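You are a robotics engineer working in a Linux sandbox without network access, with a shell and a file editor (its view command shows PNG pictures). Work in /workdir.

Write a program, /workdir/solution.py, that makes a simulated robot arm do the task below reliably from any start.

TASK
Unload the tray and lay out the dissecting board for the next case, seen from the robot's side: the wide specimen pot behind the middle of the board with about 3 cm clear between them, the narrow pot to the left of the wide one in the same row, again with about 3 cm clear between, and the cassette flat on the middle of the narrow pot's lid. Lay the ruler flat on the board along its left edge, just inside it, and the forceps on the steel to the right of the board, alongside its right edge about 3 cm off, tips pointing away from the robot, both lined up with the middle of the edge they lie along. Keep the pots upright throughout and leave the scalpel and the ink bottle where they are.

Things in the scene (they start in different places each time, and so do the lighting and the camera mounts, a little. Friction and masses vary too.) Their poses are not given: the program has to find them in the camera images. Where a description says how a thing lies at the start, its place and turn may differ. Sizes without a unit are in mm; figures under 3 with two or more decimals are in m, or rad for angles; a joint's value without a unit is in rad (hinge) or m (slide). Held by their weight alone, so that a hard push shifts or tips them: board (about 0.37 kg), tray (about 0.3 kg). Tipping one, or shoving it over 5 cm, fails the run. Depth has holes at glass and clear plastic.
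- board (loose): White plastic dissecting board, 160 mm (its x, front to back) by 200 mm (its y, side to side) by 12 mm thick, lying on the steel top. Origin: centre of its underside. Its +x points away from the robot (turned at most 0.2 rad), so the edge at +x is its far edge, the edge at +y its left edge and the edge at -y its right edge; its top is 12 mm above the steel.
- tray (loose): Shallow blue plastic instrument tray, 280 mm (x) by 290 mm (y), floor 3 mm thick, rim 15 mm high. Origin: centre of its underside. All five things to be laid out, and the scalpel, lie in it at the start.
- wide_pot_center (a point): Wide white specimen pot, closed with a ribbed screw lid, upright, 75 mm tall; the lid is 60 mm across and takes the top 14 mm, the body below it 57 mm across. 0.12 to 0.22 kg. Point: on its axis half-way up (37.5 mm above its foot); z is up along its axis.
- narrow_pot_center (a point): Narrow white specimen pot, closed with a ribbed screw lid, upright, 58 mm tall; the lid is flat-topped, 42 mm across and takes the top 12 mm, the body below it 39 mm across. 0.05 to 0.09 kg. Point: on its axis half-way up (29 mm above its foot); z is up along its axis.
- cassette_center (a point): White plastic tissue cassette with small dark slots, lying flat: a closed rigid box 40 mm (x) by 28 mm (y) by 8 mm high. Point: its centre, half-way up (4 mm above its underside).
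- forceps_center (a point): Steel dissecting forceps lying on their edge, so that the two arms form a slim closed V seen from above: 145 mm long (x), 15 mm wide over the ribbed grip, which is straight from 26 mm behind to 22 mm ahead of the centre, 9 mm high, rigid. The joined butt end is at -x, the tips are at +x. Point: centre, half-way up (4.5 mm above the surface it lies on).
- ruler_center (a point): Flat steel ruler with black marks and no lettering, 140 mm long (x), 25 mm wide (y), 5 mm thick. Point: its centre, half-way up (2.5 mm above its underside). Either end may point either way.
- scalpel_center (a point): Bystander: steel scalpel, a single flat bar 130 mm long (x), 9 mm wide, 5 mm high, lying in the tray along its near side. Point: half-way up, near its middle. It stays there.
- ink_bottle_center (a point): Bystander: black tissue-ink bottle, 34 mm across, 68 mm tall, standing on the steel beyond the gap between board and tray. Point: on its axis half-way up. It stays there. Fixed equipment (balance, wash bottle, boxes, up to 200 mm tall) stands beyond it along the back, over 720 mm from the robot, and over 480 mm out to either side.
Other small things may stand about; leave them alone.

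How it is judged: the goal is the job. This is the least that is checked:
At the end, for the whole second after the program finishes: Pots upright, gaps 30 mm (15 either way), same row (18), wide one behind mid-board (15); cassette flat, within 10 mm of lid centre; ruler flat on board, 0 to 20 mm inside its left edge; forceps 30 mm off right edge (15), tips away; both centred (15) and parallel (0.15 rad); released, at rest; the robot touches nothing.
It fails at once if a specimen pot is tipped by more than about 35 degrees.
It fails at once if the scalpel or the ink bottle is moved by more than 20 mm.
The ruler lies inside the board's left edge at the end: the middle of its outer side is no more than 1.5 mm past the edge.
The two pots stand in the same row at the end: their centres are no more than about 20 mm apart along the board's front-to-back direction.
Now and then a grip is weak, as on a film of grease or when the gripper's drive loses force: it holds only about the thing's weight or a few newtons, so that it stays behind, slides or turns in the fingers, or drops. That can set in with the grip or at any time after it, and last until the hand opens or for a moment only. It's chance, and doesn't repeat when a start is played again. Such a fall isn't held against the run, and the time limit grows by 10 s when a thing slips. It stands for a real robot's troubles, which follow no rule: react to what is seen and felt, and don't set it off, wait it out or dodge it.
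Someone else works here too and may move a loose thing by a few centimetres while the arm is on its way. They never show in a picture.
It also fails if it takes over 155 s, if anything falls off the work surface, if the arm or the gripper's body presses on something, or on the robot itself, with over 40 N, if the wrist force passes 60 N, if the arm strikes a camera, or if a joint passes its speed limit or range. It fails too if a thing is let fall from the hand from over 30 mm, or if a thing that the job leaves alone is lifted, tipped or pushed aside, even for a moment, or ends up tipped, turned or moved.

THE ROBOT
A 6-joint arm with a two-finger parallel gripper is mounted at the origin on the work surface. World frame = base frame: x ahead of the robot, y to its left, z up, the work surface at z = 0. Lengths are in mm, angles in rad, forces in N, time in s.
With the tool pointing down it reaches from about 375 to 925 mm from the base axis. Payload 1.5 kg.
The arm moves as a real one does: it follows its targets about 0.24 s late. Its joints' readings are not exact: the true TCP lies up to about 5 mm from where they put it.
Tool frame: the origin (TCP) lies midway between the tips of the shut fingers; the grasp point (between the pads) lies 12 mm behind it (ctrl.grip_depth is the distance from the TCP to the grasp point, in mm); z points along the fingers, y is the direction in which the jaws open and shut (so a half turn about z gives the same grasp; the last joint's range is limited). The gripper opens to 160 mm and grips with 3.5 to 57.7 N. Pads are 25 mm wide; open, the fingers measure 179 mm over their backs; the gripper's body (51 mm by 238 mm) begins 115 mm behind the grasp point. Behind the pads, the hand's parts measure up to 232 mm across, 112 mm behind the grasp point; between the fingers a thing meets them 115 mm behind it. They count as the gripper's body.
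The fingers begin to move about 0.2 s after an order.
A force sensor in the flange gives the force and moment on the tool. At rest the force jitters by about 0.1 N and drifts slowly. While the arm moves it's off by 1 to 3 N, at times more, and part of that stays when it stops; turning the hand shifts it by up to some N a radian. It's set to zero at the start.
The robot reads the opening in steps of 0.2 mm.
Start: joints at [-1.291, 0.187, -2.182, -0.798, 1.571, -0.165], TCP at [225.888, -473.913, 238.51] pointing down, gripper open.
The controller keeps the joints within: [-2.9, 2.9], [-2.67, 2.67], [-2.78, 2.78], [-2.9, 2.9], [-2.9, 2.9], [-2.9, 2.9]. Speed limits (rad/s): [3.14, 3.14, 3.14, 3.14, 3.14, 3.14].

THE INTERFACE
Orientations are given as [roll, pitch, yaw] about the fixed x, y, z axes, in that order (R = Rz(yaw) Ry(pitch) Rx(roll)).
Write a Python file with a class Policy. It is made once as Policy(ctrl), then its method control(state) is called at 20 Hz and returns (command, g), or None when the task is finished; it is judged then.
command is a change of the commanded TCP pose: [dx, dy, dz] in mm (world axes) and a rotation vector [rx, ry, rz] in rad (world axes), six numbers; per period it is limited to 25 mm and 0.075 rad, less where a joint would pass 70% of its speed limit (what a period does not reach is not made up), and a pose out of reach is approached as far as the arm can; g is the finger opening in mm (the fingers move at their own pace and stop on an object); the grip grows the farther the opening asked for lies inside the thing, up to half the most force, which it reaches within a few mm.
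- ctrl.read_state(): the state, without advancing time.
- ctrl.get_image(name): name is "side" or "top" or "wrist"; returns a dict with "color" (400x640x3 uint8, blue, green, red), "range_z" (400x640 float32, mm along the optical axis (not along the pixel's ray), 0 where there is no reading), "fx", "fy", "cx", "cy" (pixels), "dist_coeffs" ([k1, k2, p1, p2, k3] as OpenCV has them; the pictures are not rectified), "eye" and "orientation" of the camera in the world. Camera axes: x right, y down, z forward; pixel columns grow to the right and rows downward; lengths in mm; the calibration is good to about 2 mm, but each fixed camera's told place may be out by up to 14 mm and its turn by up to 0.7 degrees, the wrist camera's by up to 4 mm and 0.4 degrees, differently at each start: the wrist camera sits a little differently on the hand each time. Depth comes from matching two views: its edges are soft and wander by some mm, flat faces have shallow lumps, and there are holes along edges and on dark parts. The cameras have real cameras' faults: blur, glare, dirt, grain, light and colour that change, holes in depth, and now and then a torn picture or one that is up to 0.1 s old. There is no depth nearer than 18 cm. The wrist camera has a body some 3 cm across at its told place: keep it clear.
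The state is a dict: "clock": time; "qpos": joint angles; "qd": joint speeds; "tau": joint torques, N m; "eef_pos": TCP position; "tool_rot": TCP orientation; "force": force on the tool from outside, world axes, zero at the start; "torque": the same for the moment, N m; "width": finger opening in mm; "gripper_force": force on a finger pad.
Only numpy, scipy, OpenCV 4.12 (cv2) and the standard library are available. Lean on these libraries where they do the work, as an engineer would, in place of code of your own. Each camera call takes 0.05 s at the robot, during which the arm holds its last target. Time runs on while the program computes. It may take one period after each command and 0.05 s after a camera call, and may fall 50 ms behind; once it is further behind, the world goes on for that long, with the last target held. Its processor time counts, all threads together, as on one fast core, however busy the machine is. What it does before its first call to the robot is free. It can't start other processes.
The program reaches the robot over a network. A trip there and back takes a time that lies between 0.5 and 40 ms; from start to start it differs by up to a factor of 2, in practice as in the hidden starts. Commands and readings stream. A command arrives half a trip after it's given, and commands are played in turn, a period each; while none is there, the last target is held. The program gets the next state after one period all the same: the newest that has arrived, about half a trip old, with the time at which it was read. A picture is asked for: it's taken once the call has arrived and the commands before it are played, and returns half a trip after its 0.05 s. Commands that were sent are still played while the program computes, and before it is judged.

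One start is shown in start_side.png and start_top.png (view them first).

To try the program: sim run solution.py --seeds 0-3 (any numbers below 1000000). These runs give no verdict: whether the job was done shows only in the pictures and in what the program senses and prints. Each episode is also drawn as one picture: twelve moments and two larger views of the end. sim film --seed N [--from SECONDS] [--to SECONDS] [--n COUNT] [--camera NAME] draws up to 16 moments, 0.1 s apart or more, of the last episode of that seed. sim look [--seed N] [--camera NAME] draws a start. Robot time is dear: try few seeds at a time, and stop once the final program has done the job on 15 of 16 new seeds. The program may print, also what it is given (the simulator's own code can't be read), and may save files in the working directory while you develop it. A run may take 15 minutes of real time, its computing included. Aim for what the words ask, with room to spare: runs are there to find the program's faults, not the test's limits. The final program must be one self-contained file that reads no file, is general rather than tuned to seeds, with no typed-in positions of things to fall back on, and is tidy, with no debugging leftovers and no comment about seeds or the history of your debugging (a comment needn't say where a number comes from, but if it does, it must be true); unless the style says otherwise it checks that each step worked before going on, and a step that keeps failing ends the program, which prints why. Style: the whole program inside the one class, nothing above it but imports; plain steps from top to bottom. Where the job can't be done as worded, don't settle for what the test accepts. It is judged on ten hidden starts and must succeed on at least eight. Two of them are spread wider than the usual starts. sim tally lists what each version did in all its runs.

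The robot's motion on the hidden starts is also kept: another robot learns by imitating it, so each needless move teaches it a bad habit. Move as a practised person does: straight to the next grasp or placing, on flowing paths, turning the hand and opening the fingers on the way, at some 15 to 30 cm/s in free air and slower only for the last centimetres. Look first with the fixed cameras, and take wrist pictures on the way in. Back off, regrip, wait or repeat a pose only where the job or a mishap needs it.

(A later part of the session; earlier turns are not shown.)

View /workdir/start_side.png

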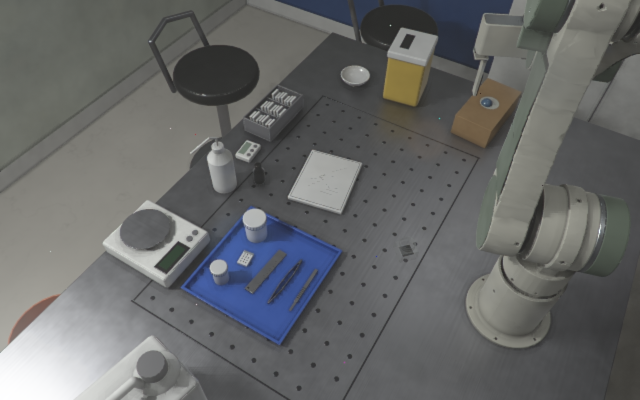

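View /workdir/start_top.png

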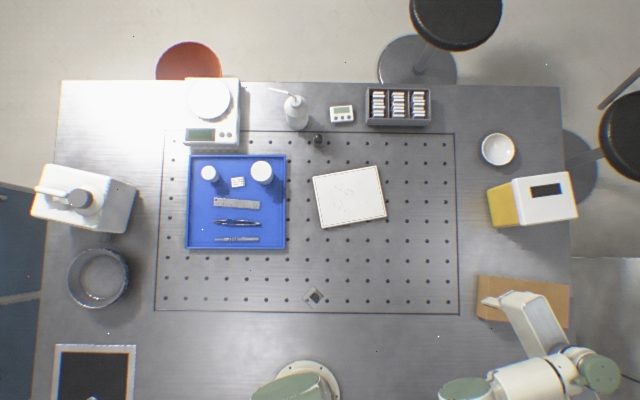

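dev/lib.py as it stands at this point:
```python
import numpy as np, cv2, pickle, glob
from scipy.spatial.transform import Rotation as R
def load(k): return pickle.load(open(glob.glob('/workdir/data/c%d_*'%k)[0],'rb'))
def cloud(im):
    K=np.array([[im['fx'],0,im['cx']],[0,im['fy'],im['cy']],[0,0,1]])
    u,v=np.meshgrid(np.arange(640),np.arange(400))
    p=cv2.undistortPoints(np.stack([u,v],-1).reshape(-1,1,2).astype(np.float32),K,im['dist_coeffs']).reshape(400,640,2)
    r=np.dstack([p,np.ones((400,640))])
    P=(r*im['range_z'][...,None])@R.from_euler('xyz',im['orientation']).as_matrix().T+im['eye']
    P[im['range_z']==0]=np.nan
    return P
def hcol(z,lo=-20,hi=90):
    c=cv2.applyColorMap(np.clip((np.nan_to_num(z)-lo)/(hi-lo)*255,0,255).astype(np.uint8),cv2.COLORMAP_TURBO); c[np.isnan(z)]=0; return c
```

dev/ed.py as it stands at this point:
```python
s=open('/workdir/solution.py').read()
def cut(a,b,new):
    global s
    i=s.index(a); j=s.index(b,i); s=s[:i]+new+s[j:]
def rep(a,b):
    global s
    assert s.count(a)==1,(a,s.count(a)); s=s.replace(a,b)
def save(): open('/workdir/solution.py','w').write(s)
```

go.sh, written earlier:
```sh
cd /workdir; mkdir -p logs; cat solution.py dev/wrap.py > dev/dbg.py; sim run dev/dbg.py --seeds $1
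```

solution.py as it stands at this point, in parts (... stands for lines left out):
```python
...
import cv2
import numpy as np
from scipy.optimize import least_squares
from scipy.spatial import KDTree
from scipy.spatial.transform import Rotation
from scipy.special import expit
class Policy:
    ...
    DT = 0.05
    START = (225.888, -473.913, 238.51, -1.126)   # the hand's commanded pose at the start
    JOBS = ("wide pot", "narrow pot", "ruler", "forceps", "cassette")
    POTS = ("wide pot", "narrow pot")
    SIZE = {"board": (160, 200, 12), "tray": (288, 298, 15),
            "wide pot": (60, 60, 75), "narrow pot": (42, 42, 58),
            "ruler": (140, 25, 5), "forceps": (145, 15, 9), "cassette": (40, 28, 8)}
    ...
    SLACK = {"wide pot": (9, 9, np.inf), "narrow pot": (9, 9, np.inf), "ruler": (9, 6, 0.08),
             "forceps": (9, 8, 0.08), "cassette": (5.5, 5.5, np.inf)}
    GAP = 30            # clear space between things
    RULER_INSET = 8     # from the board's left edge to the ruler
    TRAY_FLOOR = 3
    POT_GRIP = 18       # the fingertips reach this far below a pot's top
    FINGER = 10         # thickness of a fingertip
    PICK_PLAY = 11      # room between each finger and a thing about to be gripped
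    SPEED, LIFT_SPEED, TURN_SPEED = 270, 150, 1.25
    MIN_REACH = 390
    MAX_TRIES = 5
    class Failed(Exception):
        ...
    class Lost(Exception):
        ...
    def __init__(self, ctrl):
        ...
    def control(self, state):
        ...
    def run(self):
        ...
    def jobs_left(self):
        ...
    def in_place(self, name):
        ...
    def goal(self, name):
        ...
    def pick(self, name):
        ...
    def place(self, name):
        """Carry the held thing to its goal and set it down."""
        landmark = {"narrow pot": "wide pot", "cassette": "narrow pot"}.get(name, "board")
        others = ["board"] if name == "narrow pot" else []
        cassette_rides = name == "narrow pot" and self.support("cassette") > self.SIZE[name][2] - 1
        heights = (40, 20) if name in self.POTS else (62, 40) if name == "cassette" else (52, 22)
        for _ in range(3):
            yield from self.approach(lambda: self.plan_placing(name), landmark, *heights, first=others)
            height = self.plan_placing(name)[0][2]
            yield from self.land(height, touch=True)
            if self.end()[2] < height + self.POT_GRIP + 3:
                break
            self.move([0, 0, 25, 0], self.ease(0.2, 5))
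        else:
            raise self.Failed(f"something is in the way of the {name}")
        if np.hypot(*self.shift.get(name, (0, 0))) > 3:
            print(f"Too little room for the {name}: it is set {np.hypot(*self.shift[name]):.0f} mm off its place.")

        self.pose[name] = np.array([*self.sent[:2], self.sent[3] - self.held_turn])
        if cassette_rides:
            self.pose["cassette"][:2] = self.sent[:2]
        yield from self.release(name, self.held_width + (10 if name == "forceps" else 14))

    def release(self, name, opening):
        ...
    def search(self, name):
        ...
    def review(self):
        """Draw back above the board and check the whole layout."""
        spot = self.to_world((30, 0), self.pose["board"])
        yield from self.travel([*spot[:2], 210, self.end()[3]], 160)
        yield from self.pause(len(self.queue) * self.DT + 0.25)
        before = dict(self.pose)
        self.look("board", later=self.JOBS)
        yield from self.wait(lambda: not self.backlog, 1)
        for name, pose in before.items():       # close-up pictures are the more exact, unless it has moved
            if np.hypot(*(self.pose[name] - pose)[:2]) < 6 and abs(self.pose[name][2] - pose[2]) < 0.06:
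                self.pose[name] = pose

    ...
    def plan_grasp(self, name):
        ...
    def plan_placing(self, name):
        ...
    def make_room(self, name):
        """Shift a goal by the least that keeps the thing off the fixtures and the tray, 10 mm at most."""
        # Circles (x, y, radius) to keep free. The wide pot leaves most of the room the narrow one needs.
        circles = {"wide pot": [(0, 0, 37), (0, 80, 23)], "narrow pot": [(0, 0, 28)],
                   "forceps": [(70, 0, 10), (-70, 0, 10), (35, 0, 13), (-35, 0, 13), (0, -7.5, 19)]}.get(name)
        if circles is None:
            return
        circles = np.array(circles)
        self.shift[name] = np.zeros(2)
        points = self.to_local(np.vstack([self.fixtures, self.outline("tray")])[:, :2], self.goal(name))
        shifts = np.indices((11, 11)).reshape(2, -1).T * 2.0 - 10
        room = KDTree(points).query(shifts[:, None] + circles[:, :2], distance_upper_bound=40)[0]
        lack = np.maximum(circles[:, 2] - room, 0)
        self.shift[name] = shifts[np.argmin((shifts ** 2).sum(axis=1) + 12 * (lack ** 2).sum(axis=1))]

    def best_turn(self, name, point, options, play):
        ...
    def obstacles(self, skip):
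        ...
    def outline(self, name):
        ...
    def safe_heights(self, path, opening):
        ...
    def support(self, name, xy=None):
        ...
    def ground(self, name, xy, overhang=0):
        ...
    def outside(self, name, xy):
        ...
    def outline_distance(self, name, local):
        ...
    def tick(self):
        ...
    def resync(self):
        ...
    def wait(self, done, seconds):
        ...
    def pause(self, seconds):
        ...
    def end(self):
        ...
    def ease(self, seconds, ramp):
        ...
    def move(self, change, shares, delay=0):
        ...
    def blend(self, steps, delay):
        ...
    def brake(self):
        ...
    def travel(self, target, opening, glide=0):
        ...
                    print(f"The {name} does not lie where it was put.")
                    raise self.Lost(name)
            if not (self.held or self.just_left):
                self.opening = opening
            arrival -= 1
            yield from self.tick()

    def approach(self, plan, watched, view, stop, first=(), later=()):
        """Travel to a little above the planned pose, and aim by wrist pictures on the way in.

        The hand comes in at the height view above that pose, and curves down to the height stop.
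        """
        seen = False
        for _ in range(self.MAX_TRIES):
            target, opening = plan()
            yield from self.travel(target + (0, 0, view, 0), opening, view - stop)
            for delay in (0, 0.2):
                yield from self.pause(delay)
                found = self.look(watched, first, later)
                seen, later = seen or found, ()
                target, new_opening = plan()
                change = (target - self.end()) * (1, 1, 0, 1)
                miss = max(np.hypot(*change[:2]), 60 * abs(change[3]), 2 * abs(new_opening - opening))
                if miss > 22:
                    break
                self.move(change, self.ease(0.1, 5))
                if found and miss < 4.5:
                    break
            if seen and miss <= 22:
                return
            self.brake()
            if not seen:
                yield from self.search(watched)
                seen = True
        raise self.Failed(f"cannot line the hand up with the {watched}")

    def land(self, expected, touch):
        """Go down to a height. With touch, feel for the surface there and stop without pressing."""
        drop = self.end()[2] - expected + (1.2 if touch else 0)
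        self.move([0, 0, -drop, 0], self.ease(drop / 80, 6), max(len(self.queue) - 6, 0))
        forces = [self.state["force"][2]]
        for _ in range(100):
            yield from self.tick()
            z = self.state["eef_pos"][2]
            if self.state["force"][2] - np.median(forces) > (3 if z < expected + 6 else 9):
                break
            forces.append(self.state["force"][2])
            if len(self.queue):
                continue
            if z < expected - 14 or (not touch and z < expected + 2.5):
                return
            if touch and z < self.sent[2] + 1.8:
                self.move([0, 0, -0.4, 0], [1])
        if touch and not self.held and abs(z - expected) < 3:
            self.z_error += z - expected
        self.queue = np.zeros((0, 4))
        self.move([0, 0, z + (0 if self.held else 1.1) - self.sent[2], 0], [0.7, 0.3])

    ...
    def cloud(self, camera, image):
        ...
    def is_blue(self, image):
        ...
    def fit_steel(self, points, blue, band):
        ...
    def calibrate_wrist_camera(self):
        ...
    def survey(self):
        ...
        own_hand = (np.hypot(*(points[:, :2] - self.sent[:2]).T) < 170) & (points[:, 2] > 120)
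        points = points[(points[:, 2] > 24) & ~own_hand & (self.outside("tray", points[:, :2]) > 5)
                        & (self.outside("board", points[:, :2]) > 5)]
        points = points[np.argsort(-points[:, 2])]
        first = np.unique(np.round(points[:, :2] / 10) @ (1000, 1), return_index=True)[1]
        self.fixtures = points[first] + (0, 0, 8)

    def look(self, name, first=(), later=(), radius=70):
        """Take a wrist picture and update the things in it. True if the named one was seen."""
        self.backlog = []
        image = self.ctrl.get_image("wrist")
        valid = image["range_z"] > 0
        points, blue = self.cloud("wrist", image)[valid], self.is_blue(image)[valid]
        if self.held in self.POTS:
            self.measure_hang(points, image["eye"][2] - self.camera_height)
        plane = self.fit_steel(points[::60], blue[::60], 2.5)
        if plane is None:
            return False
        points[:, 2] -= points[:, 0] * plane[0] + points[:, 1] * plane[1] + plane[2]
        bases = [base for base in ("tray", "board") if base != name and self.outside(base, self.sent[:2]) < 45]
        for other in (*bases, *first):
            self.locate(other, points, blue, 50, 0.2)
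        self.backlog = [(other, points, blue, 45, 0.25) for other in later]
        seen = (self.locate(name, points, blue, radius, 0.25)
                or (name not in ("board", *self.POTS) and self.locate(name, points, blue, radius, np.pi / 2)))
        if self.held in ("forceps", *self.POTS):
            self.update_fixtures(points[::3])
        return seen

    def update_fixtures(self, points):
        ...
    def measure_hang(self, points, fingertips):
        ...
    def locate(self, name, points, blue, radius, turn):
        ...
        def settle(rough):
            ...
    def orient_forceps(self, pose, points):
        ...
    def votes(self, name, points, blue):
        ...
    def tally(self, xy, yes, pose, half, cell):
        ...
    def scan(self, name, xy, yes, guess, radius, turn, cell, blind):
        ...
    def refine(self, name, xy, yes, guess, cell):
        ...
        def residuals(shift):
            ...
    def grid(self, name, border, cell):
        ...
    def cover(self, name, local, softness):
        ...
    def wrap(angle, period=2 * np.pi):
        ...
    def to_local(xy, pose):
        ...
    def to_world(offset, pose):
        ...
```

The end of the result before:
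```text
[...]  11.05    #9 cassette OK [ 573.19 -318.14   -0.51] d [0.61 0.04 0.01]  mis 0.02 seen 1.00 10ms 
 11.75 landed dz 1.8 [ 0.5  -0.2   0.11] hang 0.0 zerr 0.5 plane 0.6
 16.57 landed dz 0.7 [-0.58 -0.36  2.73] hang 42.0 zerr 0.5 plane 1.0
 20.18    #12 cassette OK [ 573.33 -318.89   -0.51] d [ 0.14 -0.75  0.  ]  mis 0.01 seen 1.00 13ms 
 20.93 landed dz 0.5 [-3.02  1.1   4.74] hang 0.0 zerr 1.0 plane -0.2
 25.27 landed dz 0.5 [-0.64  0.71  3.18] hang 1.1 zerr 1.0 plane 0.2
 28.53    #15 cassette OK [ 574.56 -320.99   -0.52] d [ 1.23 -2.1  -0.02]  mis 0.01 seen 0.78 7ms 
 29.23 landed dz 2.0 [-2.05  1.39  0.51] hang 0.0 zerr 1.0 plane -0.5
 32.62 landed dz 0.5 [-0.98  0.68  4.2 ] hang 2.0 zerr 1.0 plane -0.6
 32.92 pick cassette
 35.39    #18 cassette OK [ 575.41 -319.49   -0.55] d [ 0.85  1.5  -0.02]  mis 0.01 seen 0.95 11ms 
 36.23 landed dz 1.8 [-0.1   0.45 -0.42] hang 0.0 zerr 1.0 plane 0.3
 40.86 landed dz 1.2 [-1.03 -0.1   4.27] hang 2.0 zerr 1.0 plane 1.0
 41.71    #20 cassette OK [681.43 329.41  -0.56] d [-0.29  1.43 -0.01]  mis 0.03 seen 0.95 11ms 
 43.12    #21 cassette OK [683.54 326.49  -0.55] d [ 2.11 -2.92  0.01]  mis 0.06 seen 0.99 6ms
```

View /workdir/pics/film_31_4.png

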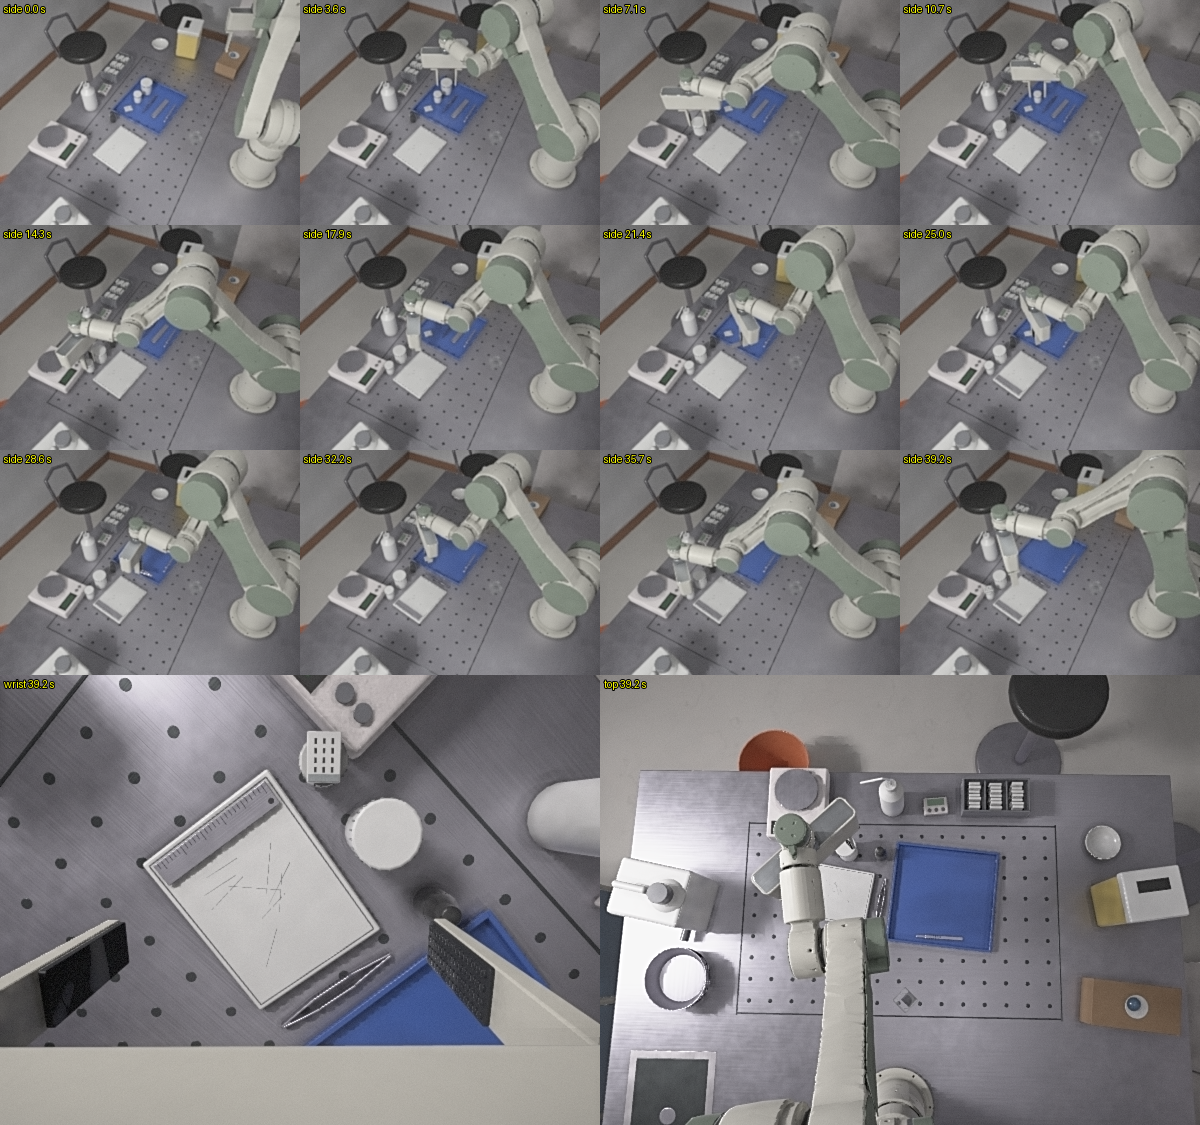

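```bash
cd /workdir; cat > dev/t6.py <<'E'
import sys,time; sys.path.insert(0,'/workdir')
from lib import *
from solution import Policy
np.set_printoptions(precision=1,suppress=True,linewidth=200)
class C:
    def get_image(s,n): return s.q.pop(0)
log,ims,sh,fin=pickle.load(open('/workdir/logs/%s.pkl'%sys.argv[1],'rb'))
c=C(); p=Policy(c); c.q=[x[1] for x in ims[1:4]]; p.survey(); p.camera_shift=sh; o=[]
def draw(i):
    im=np.full((600,600,3),255,np.uint8); f=lambda x,y:(int(300-(y-190)*2),int(600-(x-560)*2))
    X=cloud(ims[i][1]).reshape(-1,3); X=X[np.isfinite(X[:,0])][::2]
    for x,y,z in X: cv2.circle(im,f(x,y),0,(200,200,200) if z<20 else (255,200,150),-1)
    for x,y,z in p.fixtures: cv2.circle(im,f(x,y),1,(0,0,255),-1)
    for n,r in(('wide pot',30),('narrow pot',21)): cv2.circle(im,f(*p.goal(n)[:2]),r*2,(0,150,0))
    o.append(im)
draw(5)
for i,h in ((5,'wide pot'),(6,'wide pot'),(9,'narrow pot')):
    n,im,st,pose=ims[i]; p.pose=dict(pose); p.state=st; p.sent[:3]=st['eef_pos']; p.held=h; p.hang=59 if h[0]=='w' else 42; p.camera_height=197; c.q=[im]; p.look('board'); p.make_room(h); print(p.shift)
    if i>5: draw(i)
cv2.imwrite('/workdir/pics/a.png',np.hstack(o))
E
python3 dev/t6.py 3904_12045
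```

View /workdir/pics/a.png

```text
{'wide pot': array([-10.,  -8.])}
{'wide pot': array([-10., -10.])}
{'wide pot': array([-10., -10.]), 'narrow pot': array([-10.,   0.])}
```

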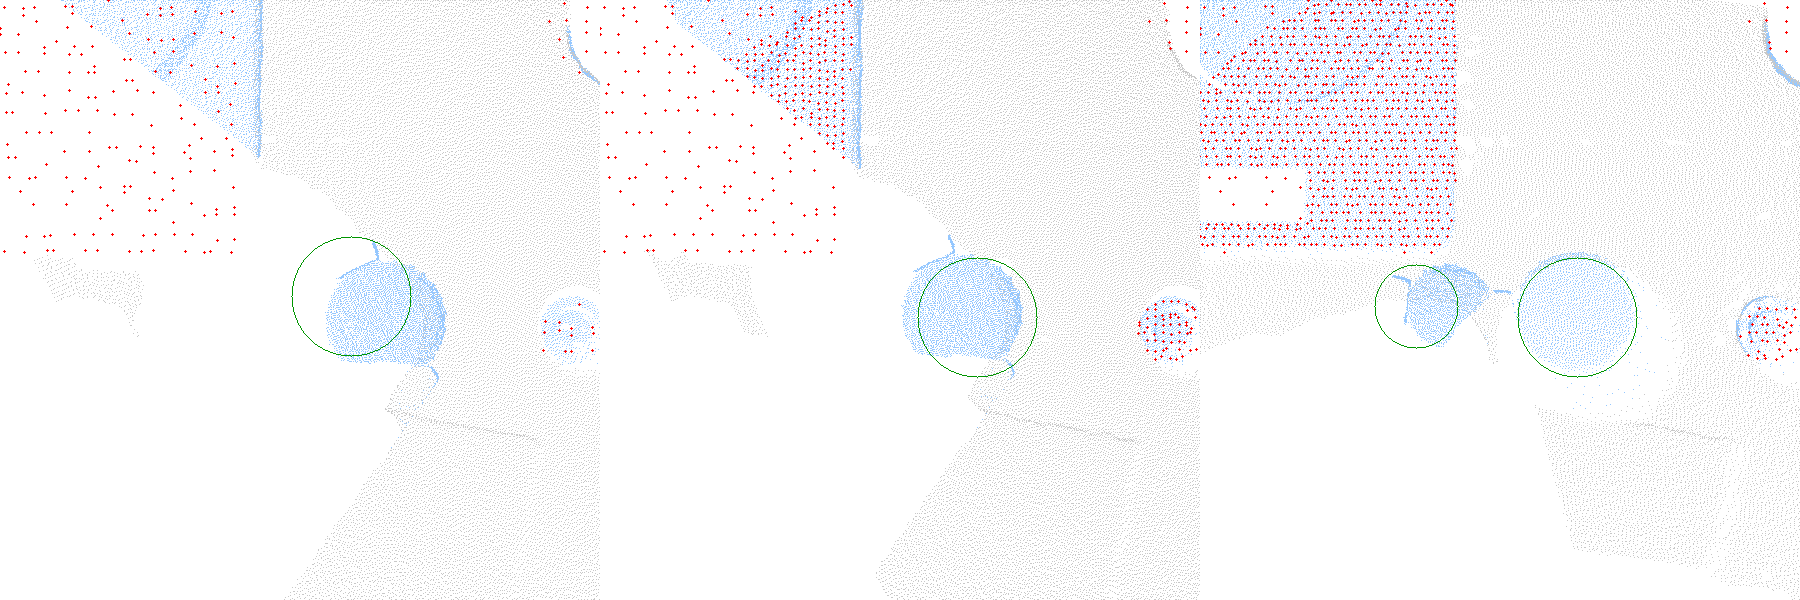

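```bash
cd /workdir/dev; python3 - <<'E'
from ed import *
rep("the tray, 10 mm at most.","the tray, within about a centimetre.")
rep("shifts = np.indices((11, 11)).reshape(2, -1).T * 2.0 - 10","shifts = np.indices((13, 9)).reshape(2, -1).T * 2.0 - (12, 8)")
rep("(shifts ** 2).sum(axis=1) + 12","shifts ** 2 @ (1, 3) + 12")
rep("if z < expected - 14 or","if z < expected - (2.5 if self.held else 7) or")
rep("[:2]) < 6 and abs(self.pose[name][2] - pose[2]) < 0.06","[:2]) < 10 and abs(self.pose[name][2] - pose[2]) < 0.1")
rep('''        others = ["board"] if name == "narrow pot" else []
''','')
rep(", *heights, first=others)",", *heights)")
rep("stop, first=(), later=()):","stop, later=()):")
rep("self.look(watched, first, later)","self.look(watched, later)")
rep("def look(self, name, first=(), later=(), radius=70):","def look(self, name, later=(), radius=70):")
cut('''        bases = [base for''','''        self.backlog = [(other''','''        for base, near in (("tray", 45), ("board", 70)):
            if base != name and self.outside(base, self.sent[:2]) < near:
                self.locate(base, points, blue, 50, 0.2)
''')
save()
E
cd ..; mv logs/* old; sh dev/go.sh 8-17 | grep -v drawn
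```

```text
seed 8: ran (47.93 s, 0.22 s of it while the program computed)
  peaks (forces smoothed over 0.04 s; joint_speed as a share of its limit): {'wrist_N': 7.8, 'joint_speed': 0.45}; upsets: ['board was moved 16 mm at 6.0 s']
  printed:
    The cassette slipped out of the fingers.
    The board is laid out.
    final {'wide pot': [-3.6, 2.0], 'narrow pot': [0.8, 0.2], 'ruler': ([-2.3, 1.1], -0.01), 'forceps': ([3.1, -0.5], 0.01), 'cassette': [0.0, 0.2]} tips 5.5
    tray [2.83 4.75 0.01] weak [('37.1', 'cassette')] key 4215_12100 looks 24 searches 1 picks 6 aborts 1
seed 9: ran (38.17 s, 0.16 s of it while the program computed)
  peaks (forces smoothed over 0.04 s; joint_speed as a share of its limit): {'wrist_N': 42.04, 'joint_speed': 0.42}; upsets: ['board was moved 22 mm at 8.3 s']
  printed:
    Stopped: something is in the way of the forceps
    final {'wide pot': [-1.6, -0.8], 'narrow pot': [1.6, 0.2], 'ruler': ([-0.7, -2.8], -0.02), 'forceps': ([77.0, 718.2], 1.69), 'cassette': [21.9, 416.6]} tips 3.9
    tray [ 3.35 -1.79  0.02] weak [] key 4066_12149 looks 20 searches 0 picks 4 aborts 1
seed 10: ran (39.79 s, 0.15 s of it while the program computed)
  peaks (forces smoothed over 0.04 s; joint_speed as a share of its limit): {'wrist_N': 7.06, 'joint_speed': 0.51}
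  printed:
    The board is laid out.
    final {'wide pot': [0.3, -1.5], 'narrow pot': [0.6, 0.9], 'ruler': ([-1.1, 1.1], -0.0), 'forceps': ([2.3, 0.7], 0.01), 'cassette': [-0.8, 0.4]} tips 4.1
    tray [ 0.7   6.56 -0.01] weak [] key 4287_12171 looks 22 searches 0 picks 5 aborts 0
seed 11: ran (44.61 s, 0.16 s of it while the program computed)
  peaks (forces smoothed over 0.04 s; joint_speed as a share of its limit): {'wrist_N': 9.6, 'joint_speed': 0.55}
  printed:
    The board is laid out.
    final {'wide pot': [-2.7, 0.9], 'narrow pot': [2.1, 1.0], 'ruler': ([-1.7, 0.6], -0.0), 'forceps': ([2.7, 0.3], 0.0), 'cassette': [-0.4, 0.3]} tips 4.3
    tray [ 7.47 -6.26 -0.01] weak [] key 3938_12201 looks 21 searches 0 picks 5 aborts 0
seed 12: ran (41.65 s, 0.14 s of it while the program computed)
  peaks (forces smoothed over 0.04 s; joint_speed as a share of its limit): {'wrist_N': 12.64, 'joint_speed': 0.55}
  printed:
    The board is laid out.
    final {'wide pot': [-1.4, 0.3], 'narrow pot': [-0.4, -0.4], 'ruler': ([-1.4, -1.9], -0.01), 'forceps': ([1.1, -0.2], 0.0), 'cassette': [0.1, -0.0]} tips 5.2
    tray [1.72 0.49 0.  ] weak [('13.4', 'narrow pot'), ('28.7', 'forceps')] key 4055_11993 looks 23 searches 0 picks 5 aborts 0
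seed 13: ran (41.23 s, 0.18 s of it while the program computed)
  peaks (forces smoothed over 0.04 s; joint_speed as a share of its limit): {'wrist_N': 7.75, 'joint_speed': 0.54}; upsets: ['board was moved 32 mm at 2.1 s']
  printed:
    The board is laid out.
    final {'wide pot': [1.2, -2.3], 'narrow pot': [0.9, -0.6], 'ruler': ([2.3, -3.1], -0.0), 'forceps': ([4.1, -1.3], -0.0), 'cassette': [1.8, 1.0]} tips 6.5
    tray [ 3.12 -3.18  0.02] weak [('14.0', 'narrow pot')] key 4262_12192 looks 22 searches 0 picks 5 aborts 1
seed 14: ran (48.17 s, 0.12 s of it while the program computed)
  peaks (forces smoothed over 0.04 s; joint_speed as a share of its limit): {'wrist_N': 7.27, 'joint_speed': 0.48}
  printed:
    Too little room for the forceps: it is set 8 mm off its place.
    The board is laid out.
    final {'wide pot': [-2.2, -0.0], 'narrow pot': [0.5, -1.2], 'ruler': ([-0.6, -5.0], -0.01), 'forceps': ([0.2, -0.4], -0.01), 'cassette': [-0.6, 0.1]} tips 4.6
    tray [1.3  0.52 0.01] weak [] key 4212_12079 looks 28 searches 1 picks 5 aborts 1
seed 15: ran (45.73 s, 0.14 s of it while the program computed)
  peaks (forces smoothed over 0.04 s; joint_speed as a share of its limit): {'wrist_N': 8.7, 'joint_speed': 0.53}
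  printed:
    The board is laid out.
    final {'wide pot': [-1.0, 0.4], 'narrow pot': [2.4, 1.2], 'ruler': ([-0.8, 1.2], -0.01), 'forceps': ([1.1, 0.7], -0.0), 'cassette': [1.9, 1.1]} tips 4.9
    tray [3.75 1.48 0.  ] weak [] key 4030_12176 looks 23 searches 0 picks 5 aborts 0
seed 16: ran (42.17 s, 0.14 s of it while the program computed)
  peaks (forces smoothed over 0.04 s; joint_speed as a share of its limit): {'wrist_N': 7.86, 'joint_speed': 0.49}; upsets: ['board was moved 20 mm at 1.8 s']
  printed:
    The board is laid out.
    final {'wide pot': [-2.8, -0.7], 'narrow pot': [1.3, 0.1], 'ruler': ([-2.5, -2.4], -0.01), 'forceps': ([0.9, -0.6], -0.0), 'cassette': [-0.5, -1.0]} tips 6.0
    tray [ 1.26  5.09 -0.  ] weak [] key 3948_12124 looks 23 searches 0 picks 5 aborts 1
seed 17: ran (43.34 s, 0.12 s of it while the program computed)
  peaks (forces smoothed over 0.04 s; joint_speed as a share of its limit): {'wrist_N': 8.92, 'joint_speed': 0.52}
  printed:
    The board is laid out.
    final {'wide pot': [1.7, 4.7], 'narrow pot': [0.9, 1.0], 'ruler': ([2.9, -1.3], -0.0), 'forceps': ([8.0, -2.0], 0.01), 'cassette': [1.5, 1.6]} tips 4.9
    tray [ 3.62 -1.31  0.01] weak [('20.5', 'ruler')] key 4246_11981 looks 25 searches 1 picks 5 aborts 1
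10 run
```

```bash
cd /workdir; sed -n '/pick forceps/,$p' logs/4066_12149.txt; for k in 4212_12079 4246_11981 4215_12100; do echo; grep -B7 -A12 search logs/$k.txt; done;  grep -E "board|ruler" logs/4212_12079.txt; grep -E "forceps" logs/4246_11981.txt
```

```bash
cd /workdir; ls pics | tail -30; cp pics/film_*_9.png pics/b.png; cp pics/film_*_14.png pics/c.png
```

View /workdir/pics/b.png

View /workdir/pics/c.png

```text
 27.35 pick forceps
 27.95    #15 board OK [ 500.93 -310.9     0.1 ] d [0.59 1.35 0.01]  mis 0.00 seen 0.82 3ms 
 27.95    #15 ruler OK [ 493.39 -233.42    0.08] d [ 0.52 -0.33 -0.01]  mis 0.01 seen 0.44 27ms 
 29.88    #16 tray OK [521.97 268.18   0.13] d [ 3.7  -0.25  0.02]  mis 0.04 seen 0.62 6ms 
 29.88 ends 0.0(0) 4.8(68) z 60
 29.88    #16 forceps OK [518.52 277.91   1.8 ] d [-1.18  4.06 -0.  ]  mis 0.07 seen 0.71 29ms tips 3.9
 30.00    #16 cassette OK [610.95 200.35   0.26] d [-0.69  1.58  0.  ]  mis 0.03 seen 0.79 9ms 
 30.70 landed dz 1.8 [-4.5   1.5  -0.38] hang 0.0 zerr 0.8 plane 1.9
 31.10 picked True w 14.701 F 28.9 hang 2.0 [518.52 277.91   5.79   1.8 ] [0.25 0.05 0.47]
 34.45    #17 board OK [ 501.5 -307.1    0.1] d [0.57 3.8  0.  ]  mis 0.00 seen 0.81 4ms 
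 35.03 landed dz 61.8 [-5.07  7.4  13.21] hang 2.0 zerr 0.8 plane 2.6
 35.33    #18 board OK [ 501.82 -309.79    0.1 ] d [ 0.32 -2.69 -0.  ]  mis 0.00 seen 0.80 4ms 
 36.46 landed dz 61.8 [-4.94  6.17 11.98] hang 2.0 zerr 0.8 plane 2.4
 36.76    #19 board OK [ 502.01 -309.62    0.1 ] d [0.2  0.16 0.  ]  mis 0.00 seen 0.79 0ms 
 37.88 landed dz 61.8 [-5.18  7.08 12.07] hang 2.0 zerr 0.8 plane 2.4

 12.66 landed dz 1.7 [ 0.04 -0.12 -0.08] hang 0.0 zerr 0.5 plane -0.3
 13.06 picked True w 41.211 F 28.9 hang 42.0 [626.47 278.85  45.5   -1.13] [0.19 0.05 0.44]
 15.41    #10 board OK [ 568.53 -253.5     0.14] d [ 0.84  0.97 -0.  ]  mis 0.02 seen 0.98 5ms 
 15.41    #10 wide pot no [ 706.8  -237.25    0.44] d [-0.45 -2.35  0.  ]  mis 0.42 seen 1.00 15ms 
 15.68    #11 board OK [ 568.44 -253.48    0.14] d [-0.09  0.02 -0.  ]  mis 0.01 seen 0.98 7ms 
 15.68    #11 wide pot no [ 706.84 -236.83    0.44] d [-0.41 -1.93  0.  ]  mis 3.94 seen 1.00 15ms 
 15.68 abort [ 695.55 -152.56   77.54]
 15.68 search wide pot
 17.26    #12 board OK [ 568.42 -253.94    0.14] d [-0.02 -0.46 -0.  ]  mis 0.01 seen 0.91 5ms 
 17.26    #12 wide pot OK [ 707.74 -236.22    0.44] d [ 0.49 -1.32  0.  ]  mis 0.02 seen 0.51 10ms 
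 18.08    #13 board OK [ 568.61 -253.23    0.13] d [ 0.19  0.71 -0.01]  mis 0.01 seen 1.00 4ms 
 18.08    #13 wide pot no [ 707.24 -236.73    0.44] d [-0.5  -0.51  0.  ]  mis 0.72 seen 1.00 12ms 
 18.36    #14 board OK [ 568.6  -253.38    0.13] d [-0.01 -0.15 -0.  ]  mis 0.01 seen 1.00 3ms 
 18.36    #14 wide pot no [ 707.19 -236.85    0.44] d [-0.56 -0.63  0.  ]  mis 4.31 seen 1.00 11ms 
 19.68 landed dz 0.6 [-0.8   0.81  2.59] hang 42.0 zerr 0.5 plane -0.2
 19.93 pick ruler
 20.53    #15 board OK [ 568.66 -253.23    0.14] d [0.06 0.15 0.  ]  mis 0.02 seen 0.96 4ms 
 20.53    #15 narrow pot OK [ 698.84 -157.08    0.44] d [ 1.52 -0.18  0.  ]  mis 0.07 seen 1.00 8ms 
 22.36    #16 tray OK [541.78 269.19   0.06] d [-0.85 -1.09  0.01]  mis 0.07 seen 0.59 23ms 
 22.36    #16 ruler OK [544.85 272.81   1.52] d [ 0.97 -1.59  0.  ]  mis 0.01 seen 0.53 28ms 

 34.27 landed dz 2.3 [-0.06  0.31  0.5 ] hang 0.0 zerr 0.4 plane 3.3
 34.67 picked True w 27.715 F 28.8 hang 2.0 [ 577.99 -286.29    5.39   -1.25] [ 0.23 -0.15  0.53]
 37.52    #19 board OK [542.34 211.81  -0.07] d [-5.07  2.36 -0.  ]  mis 0.01 seen 1.00 4ms 
 37.52    #19 narrow pot no [758.75 243.69   1.49] d [ 69.23 -44.18   0.  ]  mis 0.12 seen 0.34 7ms 
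 37.78    #20 board OK [542.46 211.76  -0.07] d [ 0.12 -0.05  0.  ]  mis 0.00 seen 1.00 0ms 
 37.78    #20 narrow pot no [761.51 245.18   1.49] d [ 71.98 -42.69   0.  ]  mis 3.46 seen 0.35 7ms 
 37.78 abort [687.26 284.62 103.73]
 37.78 search narrow pot
 38.45    #21 board OK [542.37 211.61  -0.07] d [-0.09 -0.15 -0.  ]  mis 0.00 seen 1.00 4ms 
 38.45    #21 narrow pot OK [690.41 286.63   1.49] d [ 0.89 -1.24  0.  ] kept mis 0.08 seen 0.39 8ms 
 38.82    #22 board OK [542.14 211.64  -0.07] d [-0.23  0.03  0.  ]  mis 0.00 seen 1.00 4ms 
 38.82    #22 narrow pot OK [690.48 287.38   1.49] d [ 0.96 -0.49  0.  ] kept mis 0.07 seen 0.37 7ms 
 39.83 landed dz 1.3 [-4.23 -1.09 10.24] hang 2.0 zerr 0.4 plane 4.0
 40.63    #23 board OK [542.55 211.87  -0.07] d [0.41 0.24 0.  ]  mis 0.01 seen 0.99 4ms 
 40.63    #23 cassette OK [691.13 289.35  -1.25] d [ 1.61  1.49 -0.  ]  mis 0.02 seen 0.95 11ms 
 41.71    #24 board OK [544.48 210.26  -0.07] d [ 1.93 -1.61  0.  ]  mis 0.00 seen 1.00 4ms 
 41.83    #24 wide pot OK [687.03 205.97   0.71] d [ 3.83 -1.09  0.  ]  mis 0.05 seen 0.97 3ms 
 41.88    #24 narrow pot OK [691.96 284.93   1.49] d [ 2.43 -2.94  0.  ]  mis 0.11 seen 0.77 5ms 
 41.92    #24 ruler OK [550.57 288.55   3.07] d [-0.12 -1.11  0.  ]  mis 0.03 seen 0.99 13ms 
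 41.98 ends 6.9(37) 4.9(22) z 209

 34.00 ends 0.0(0) 5.6(50) z 25
 34.00    #17 forceps OK [480.02 121.02   0.11] d [1.93 0.4  0.  ]  mis 0.05 seen 0.56 37ms tips 5.3
 35.68    #18 tray OK [ 463.16 -269.05   -0.05] d [-1.45  0.85 -0.01]  mis 0.02 seen 0.38 3ms 
 35.68    #18 cassette OK [ 538.96 -271.51    0.46] d [0.02 1.14 0.03]  mis 0.01 seen 0.55 16ms 
 36.52 landed dz 1.8 [ 5.75  0.97 -0.38] hang 0.0 zerr 0.3 plane 1.6
 36.92 picked True w 27.715 F 28.8 hang 2.0 [ 538.96 -271.51    5.34    0.46] [ 0.2  -0.15  0.47]
 37.37 abort [ 538.58 -271.26   15.83]
 37.37 search cassette
 38.22    #19 tray OK [ 463.19 -269.81   -0.05] d [ 0.03 -0.75  0.  ]  mis 0.02 seen 0.63 7ms 
 38.22    #19 cassette OK [ 538.89 -271.74    0.47] d [ 0.3  -0.48  0.  ]  mis 0.02 seen 1.00 19ms 
 38.22 pick cassette
 38.60    #20 tray OK [ 463.21 -269.52   -0.06] d [ 0.02  0.29 -0.  ]  mis 0.02 seen 0.61 6ms 
 38.60    #20 cassette OK [ 538.97 -271.83    0.49] d [ 0.09 -0.09  0.02]  mis 0.04 seen 1.00 15ms 
 39.83 landed dz 2.3 [ 5.19  1.91 -0.04] hang 0.0 zerr 0.3 plane 1.9
 40.23 picked True w 27.715 F 28.9 hang 2.0 [ 538.97 -271.83    5.34    0.49] [ 0.27 -0.2   0.56]
 43.23    #21 board no [469.6  270.89  -0.03] d [ 6.3  14.86 -0.13]  mis 0.07 seen 0.05 20ms 
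 43.23    #21 narrow pot OK [590.63 351.53   0.44] d [-1.32 -0.22  0.  ]  mis 0.03 seen 0.54 8ms 
 44.35 landed dz 1.3 [5.16 1.2  4.55] hang 2.0 zerr 0.3 plane 2.2
 45.15    #22 board no [470.79 287.16   0.23] d [ 7.49 31.13  0.13]  mis 0.22 seen 0.01 15ms 
 45.15    #22 cassette OK [590.62 351.69   0.47] d [-0.01  0.16 -0.02]  mis 0.03 seen 0.90 11ms 
  3.98    #4 ruler no [547.57 273.66   1.66] d [ 10.23 -18.77   0.15]  mis 0.00 seen 0.00 15ms 
  7.76    #6 board OK [ 568.07 -253.72    0.13] d [ -3.51 -16.17  -0.02]  mis 0.01 seen 0.96 7ms 
  8.03    #7 board OK [ 567.99 -254.41    0.14] d [-0.08 -0.68  0.01]  mis 0.01 seen 0.85 3ms 
  9.61    #8 board OK [ 567.68 -254.47    0.14] d [-0.31 -0.06  0.01]  mis 0.01 seen 0.69 4ms 
 11.86    #9 ruler OK [543.88 274.4    1.52] d [  6.54 -18.02   0.01]  mis 0.02 seen 0.50 15ms 
 15.41    #10 board OK [ 568.53 -253.5     0.14] d [ 0.84  0.97 -0.  ]  mis 0.02 seen 0.98 5ms 
 15.68    #11 board OK [ 568.44 -253.48    0.14] d [-0.09  0.02 -0.  ]  mis 0.01 seen 0.98 7ms 
 17.26    #12 board OK [ 568.42 -253.94    0.14] d [-0.02 -0.46 -0.  ]  mis 0.01 seen 0.91 5ms 
 18.08    #13 board OK [ 568.61 -253.23    0.13] d [ 0.19  0.71 -0.01]  mis 0.01 seen 1.00 4ms 
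 18.36    #14 board OK [ 568.6  -253.38    0.13] d [-0.01 -0.15 -0.  ]  mis 0.01 seen 1.00 3ms 
 19.93 pick ruler
 20.53    #15 board OK [ 568.66 -253.23    0.14] d [0.06 0.15 0.  ]  mis 0.02 seen 0.96 4ms 
 22.36    #16 ruler OK [544.85 272.81   1.52] d [ 0.97 -1.59  0.  ]  mis 0.01 seen 0.53 28ms 
 26.08    #17 board OK [ 569.94 -257.99    0.13] d [ 1.27 -4.75 -0.01]  mis 0.00 seen 0.91 7ms 
 26.36    #18 board OK [ 570.73 -258.16    0.12] d [ 0.79 -0.18 -0.  ]  mis 0.00 seen 0.84 3ms 
 28.29    #19 board OK [ 570.99 -256.79    0.13] d [0.26 1.37 0.  ]  mis 0.00 seen 0.85 3ms 
 28.29    #19 ruler OK [ 561.68 -180.53    3.26] d [ 0.78 -1.26 -0.  ]  mis 0.00 seen 0.47 31ms 
 34.41    #21 board OK [ 570.94 -249.77    0.14] d [-0.05  7.03  0.01]  mis 0.01 seen 0.85 3ms 
 34.69    #22 board OK [ 571.44 -253.67    0.13] d [ 0.5  -3.91 -0.01]  mis 0.01 seen 0.87 3ms 
 36.77    #23 board OK [ 572.15 -254.31    0.13] d [ 0.71 -0.63  0.  ]  mis 0.00 seen 0.59 3ms 
 43.49    #25 board no [ 570.91 -255.73    0.13] d [-1.24 -1.42 -0.01]  mis 0.05 seen 0.30 3ms 
 45.42    #26 board no [ 575.02 -252.02    0.06] d [ 2.88  2.29 -0.07]  mis 0.05 seen 0.15 4ms 
 46.51    #27 board OK [ 569.44 -253.27    0.13] d [-2.71  1.03 -0.01]  mis 0.00 seen 0.99 4ms 
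 46.74    #27 ruler OK [ 561.83 -179.24    3.26] d [ 0.15  1.29 -0.01]  mis 0.03 seen 0.98 17ms 
  2.81    #4 forceps OK [ 489.67 -219.57    1.71] d [ 489.67 -219.57    1.71]  mis 0.06 seen 1.00 38ms tips 0.9
 10.40    #9 forceps OK [ 489.93 -221.45    1.72] d [ 0.26 -1.88  0.01]  mis 0.05 seen 0.58 15ms tips 1.6
 18.91    #12 forceps OK [ 491.9  -221.34    1.72] d [ 1.98  0.11 -0.  ]  mis 0.04 seen 0.70 27ms tips 2.9
 24.27 pick forceps
 26.89    #15 forceps OK [ 491.59 -218.96    1.72] d [-0.32  2.38  0.  ]  mis 0.04 seen 0.53 27ms tips 3.8
 31.93    #17 forceps OK [541.29  74.12  -0.06] d [ 1.44  0.23 -0.01]  mis 0.04 seen 0.55 27ms tips 4.4
 41.98    #24 forceps OK [535.98  73.57  -0.05] d [-5.31 -0.55  0.01]  mis 0.09 seen 1.00 15ms tips 4.9
```

```text
a.png
b.png
c.png
film_21_0.png
film_21_1.png
film_21_2.png
film_23_0.png
film_23_1.png
film_27_0.png
film_27_2.png
film_27_4.png
film_27_5.png
film_31_2.png
film_31_4.png
film_31_6.png
film_31_7.png
film_41_10.png
film_41_11.png
film_41_12.png
film_41_13.png
film_41_14.png
film_41_15.png
film_41_16.png
film_41_17.png
film_41_8.png
film_41_9.png
w386.png
w404.png
w414.png
```

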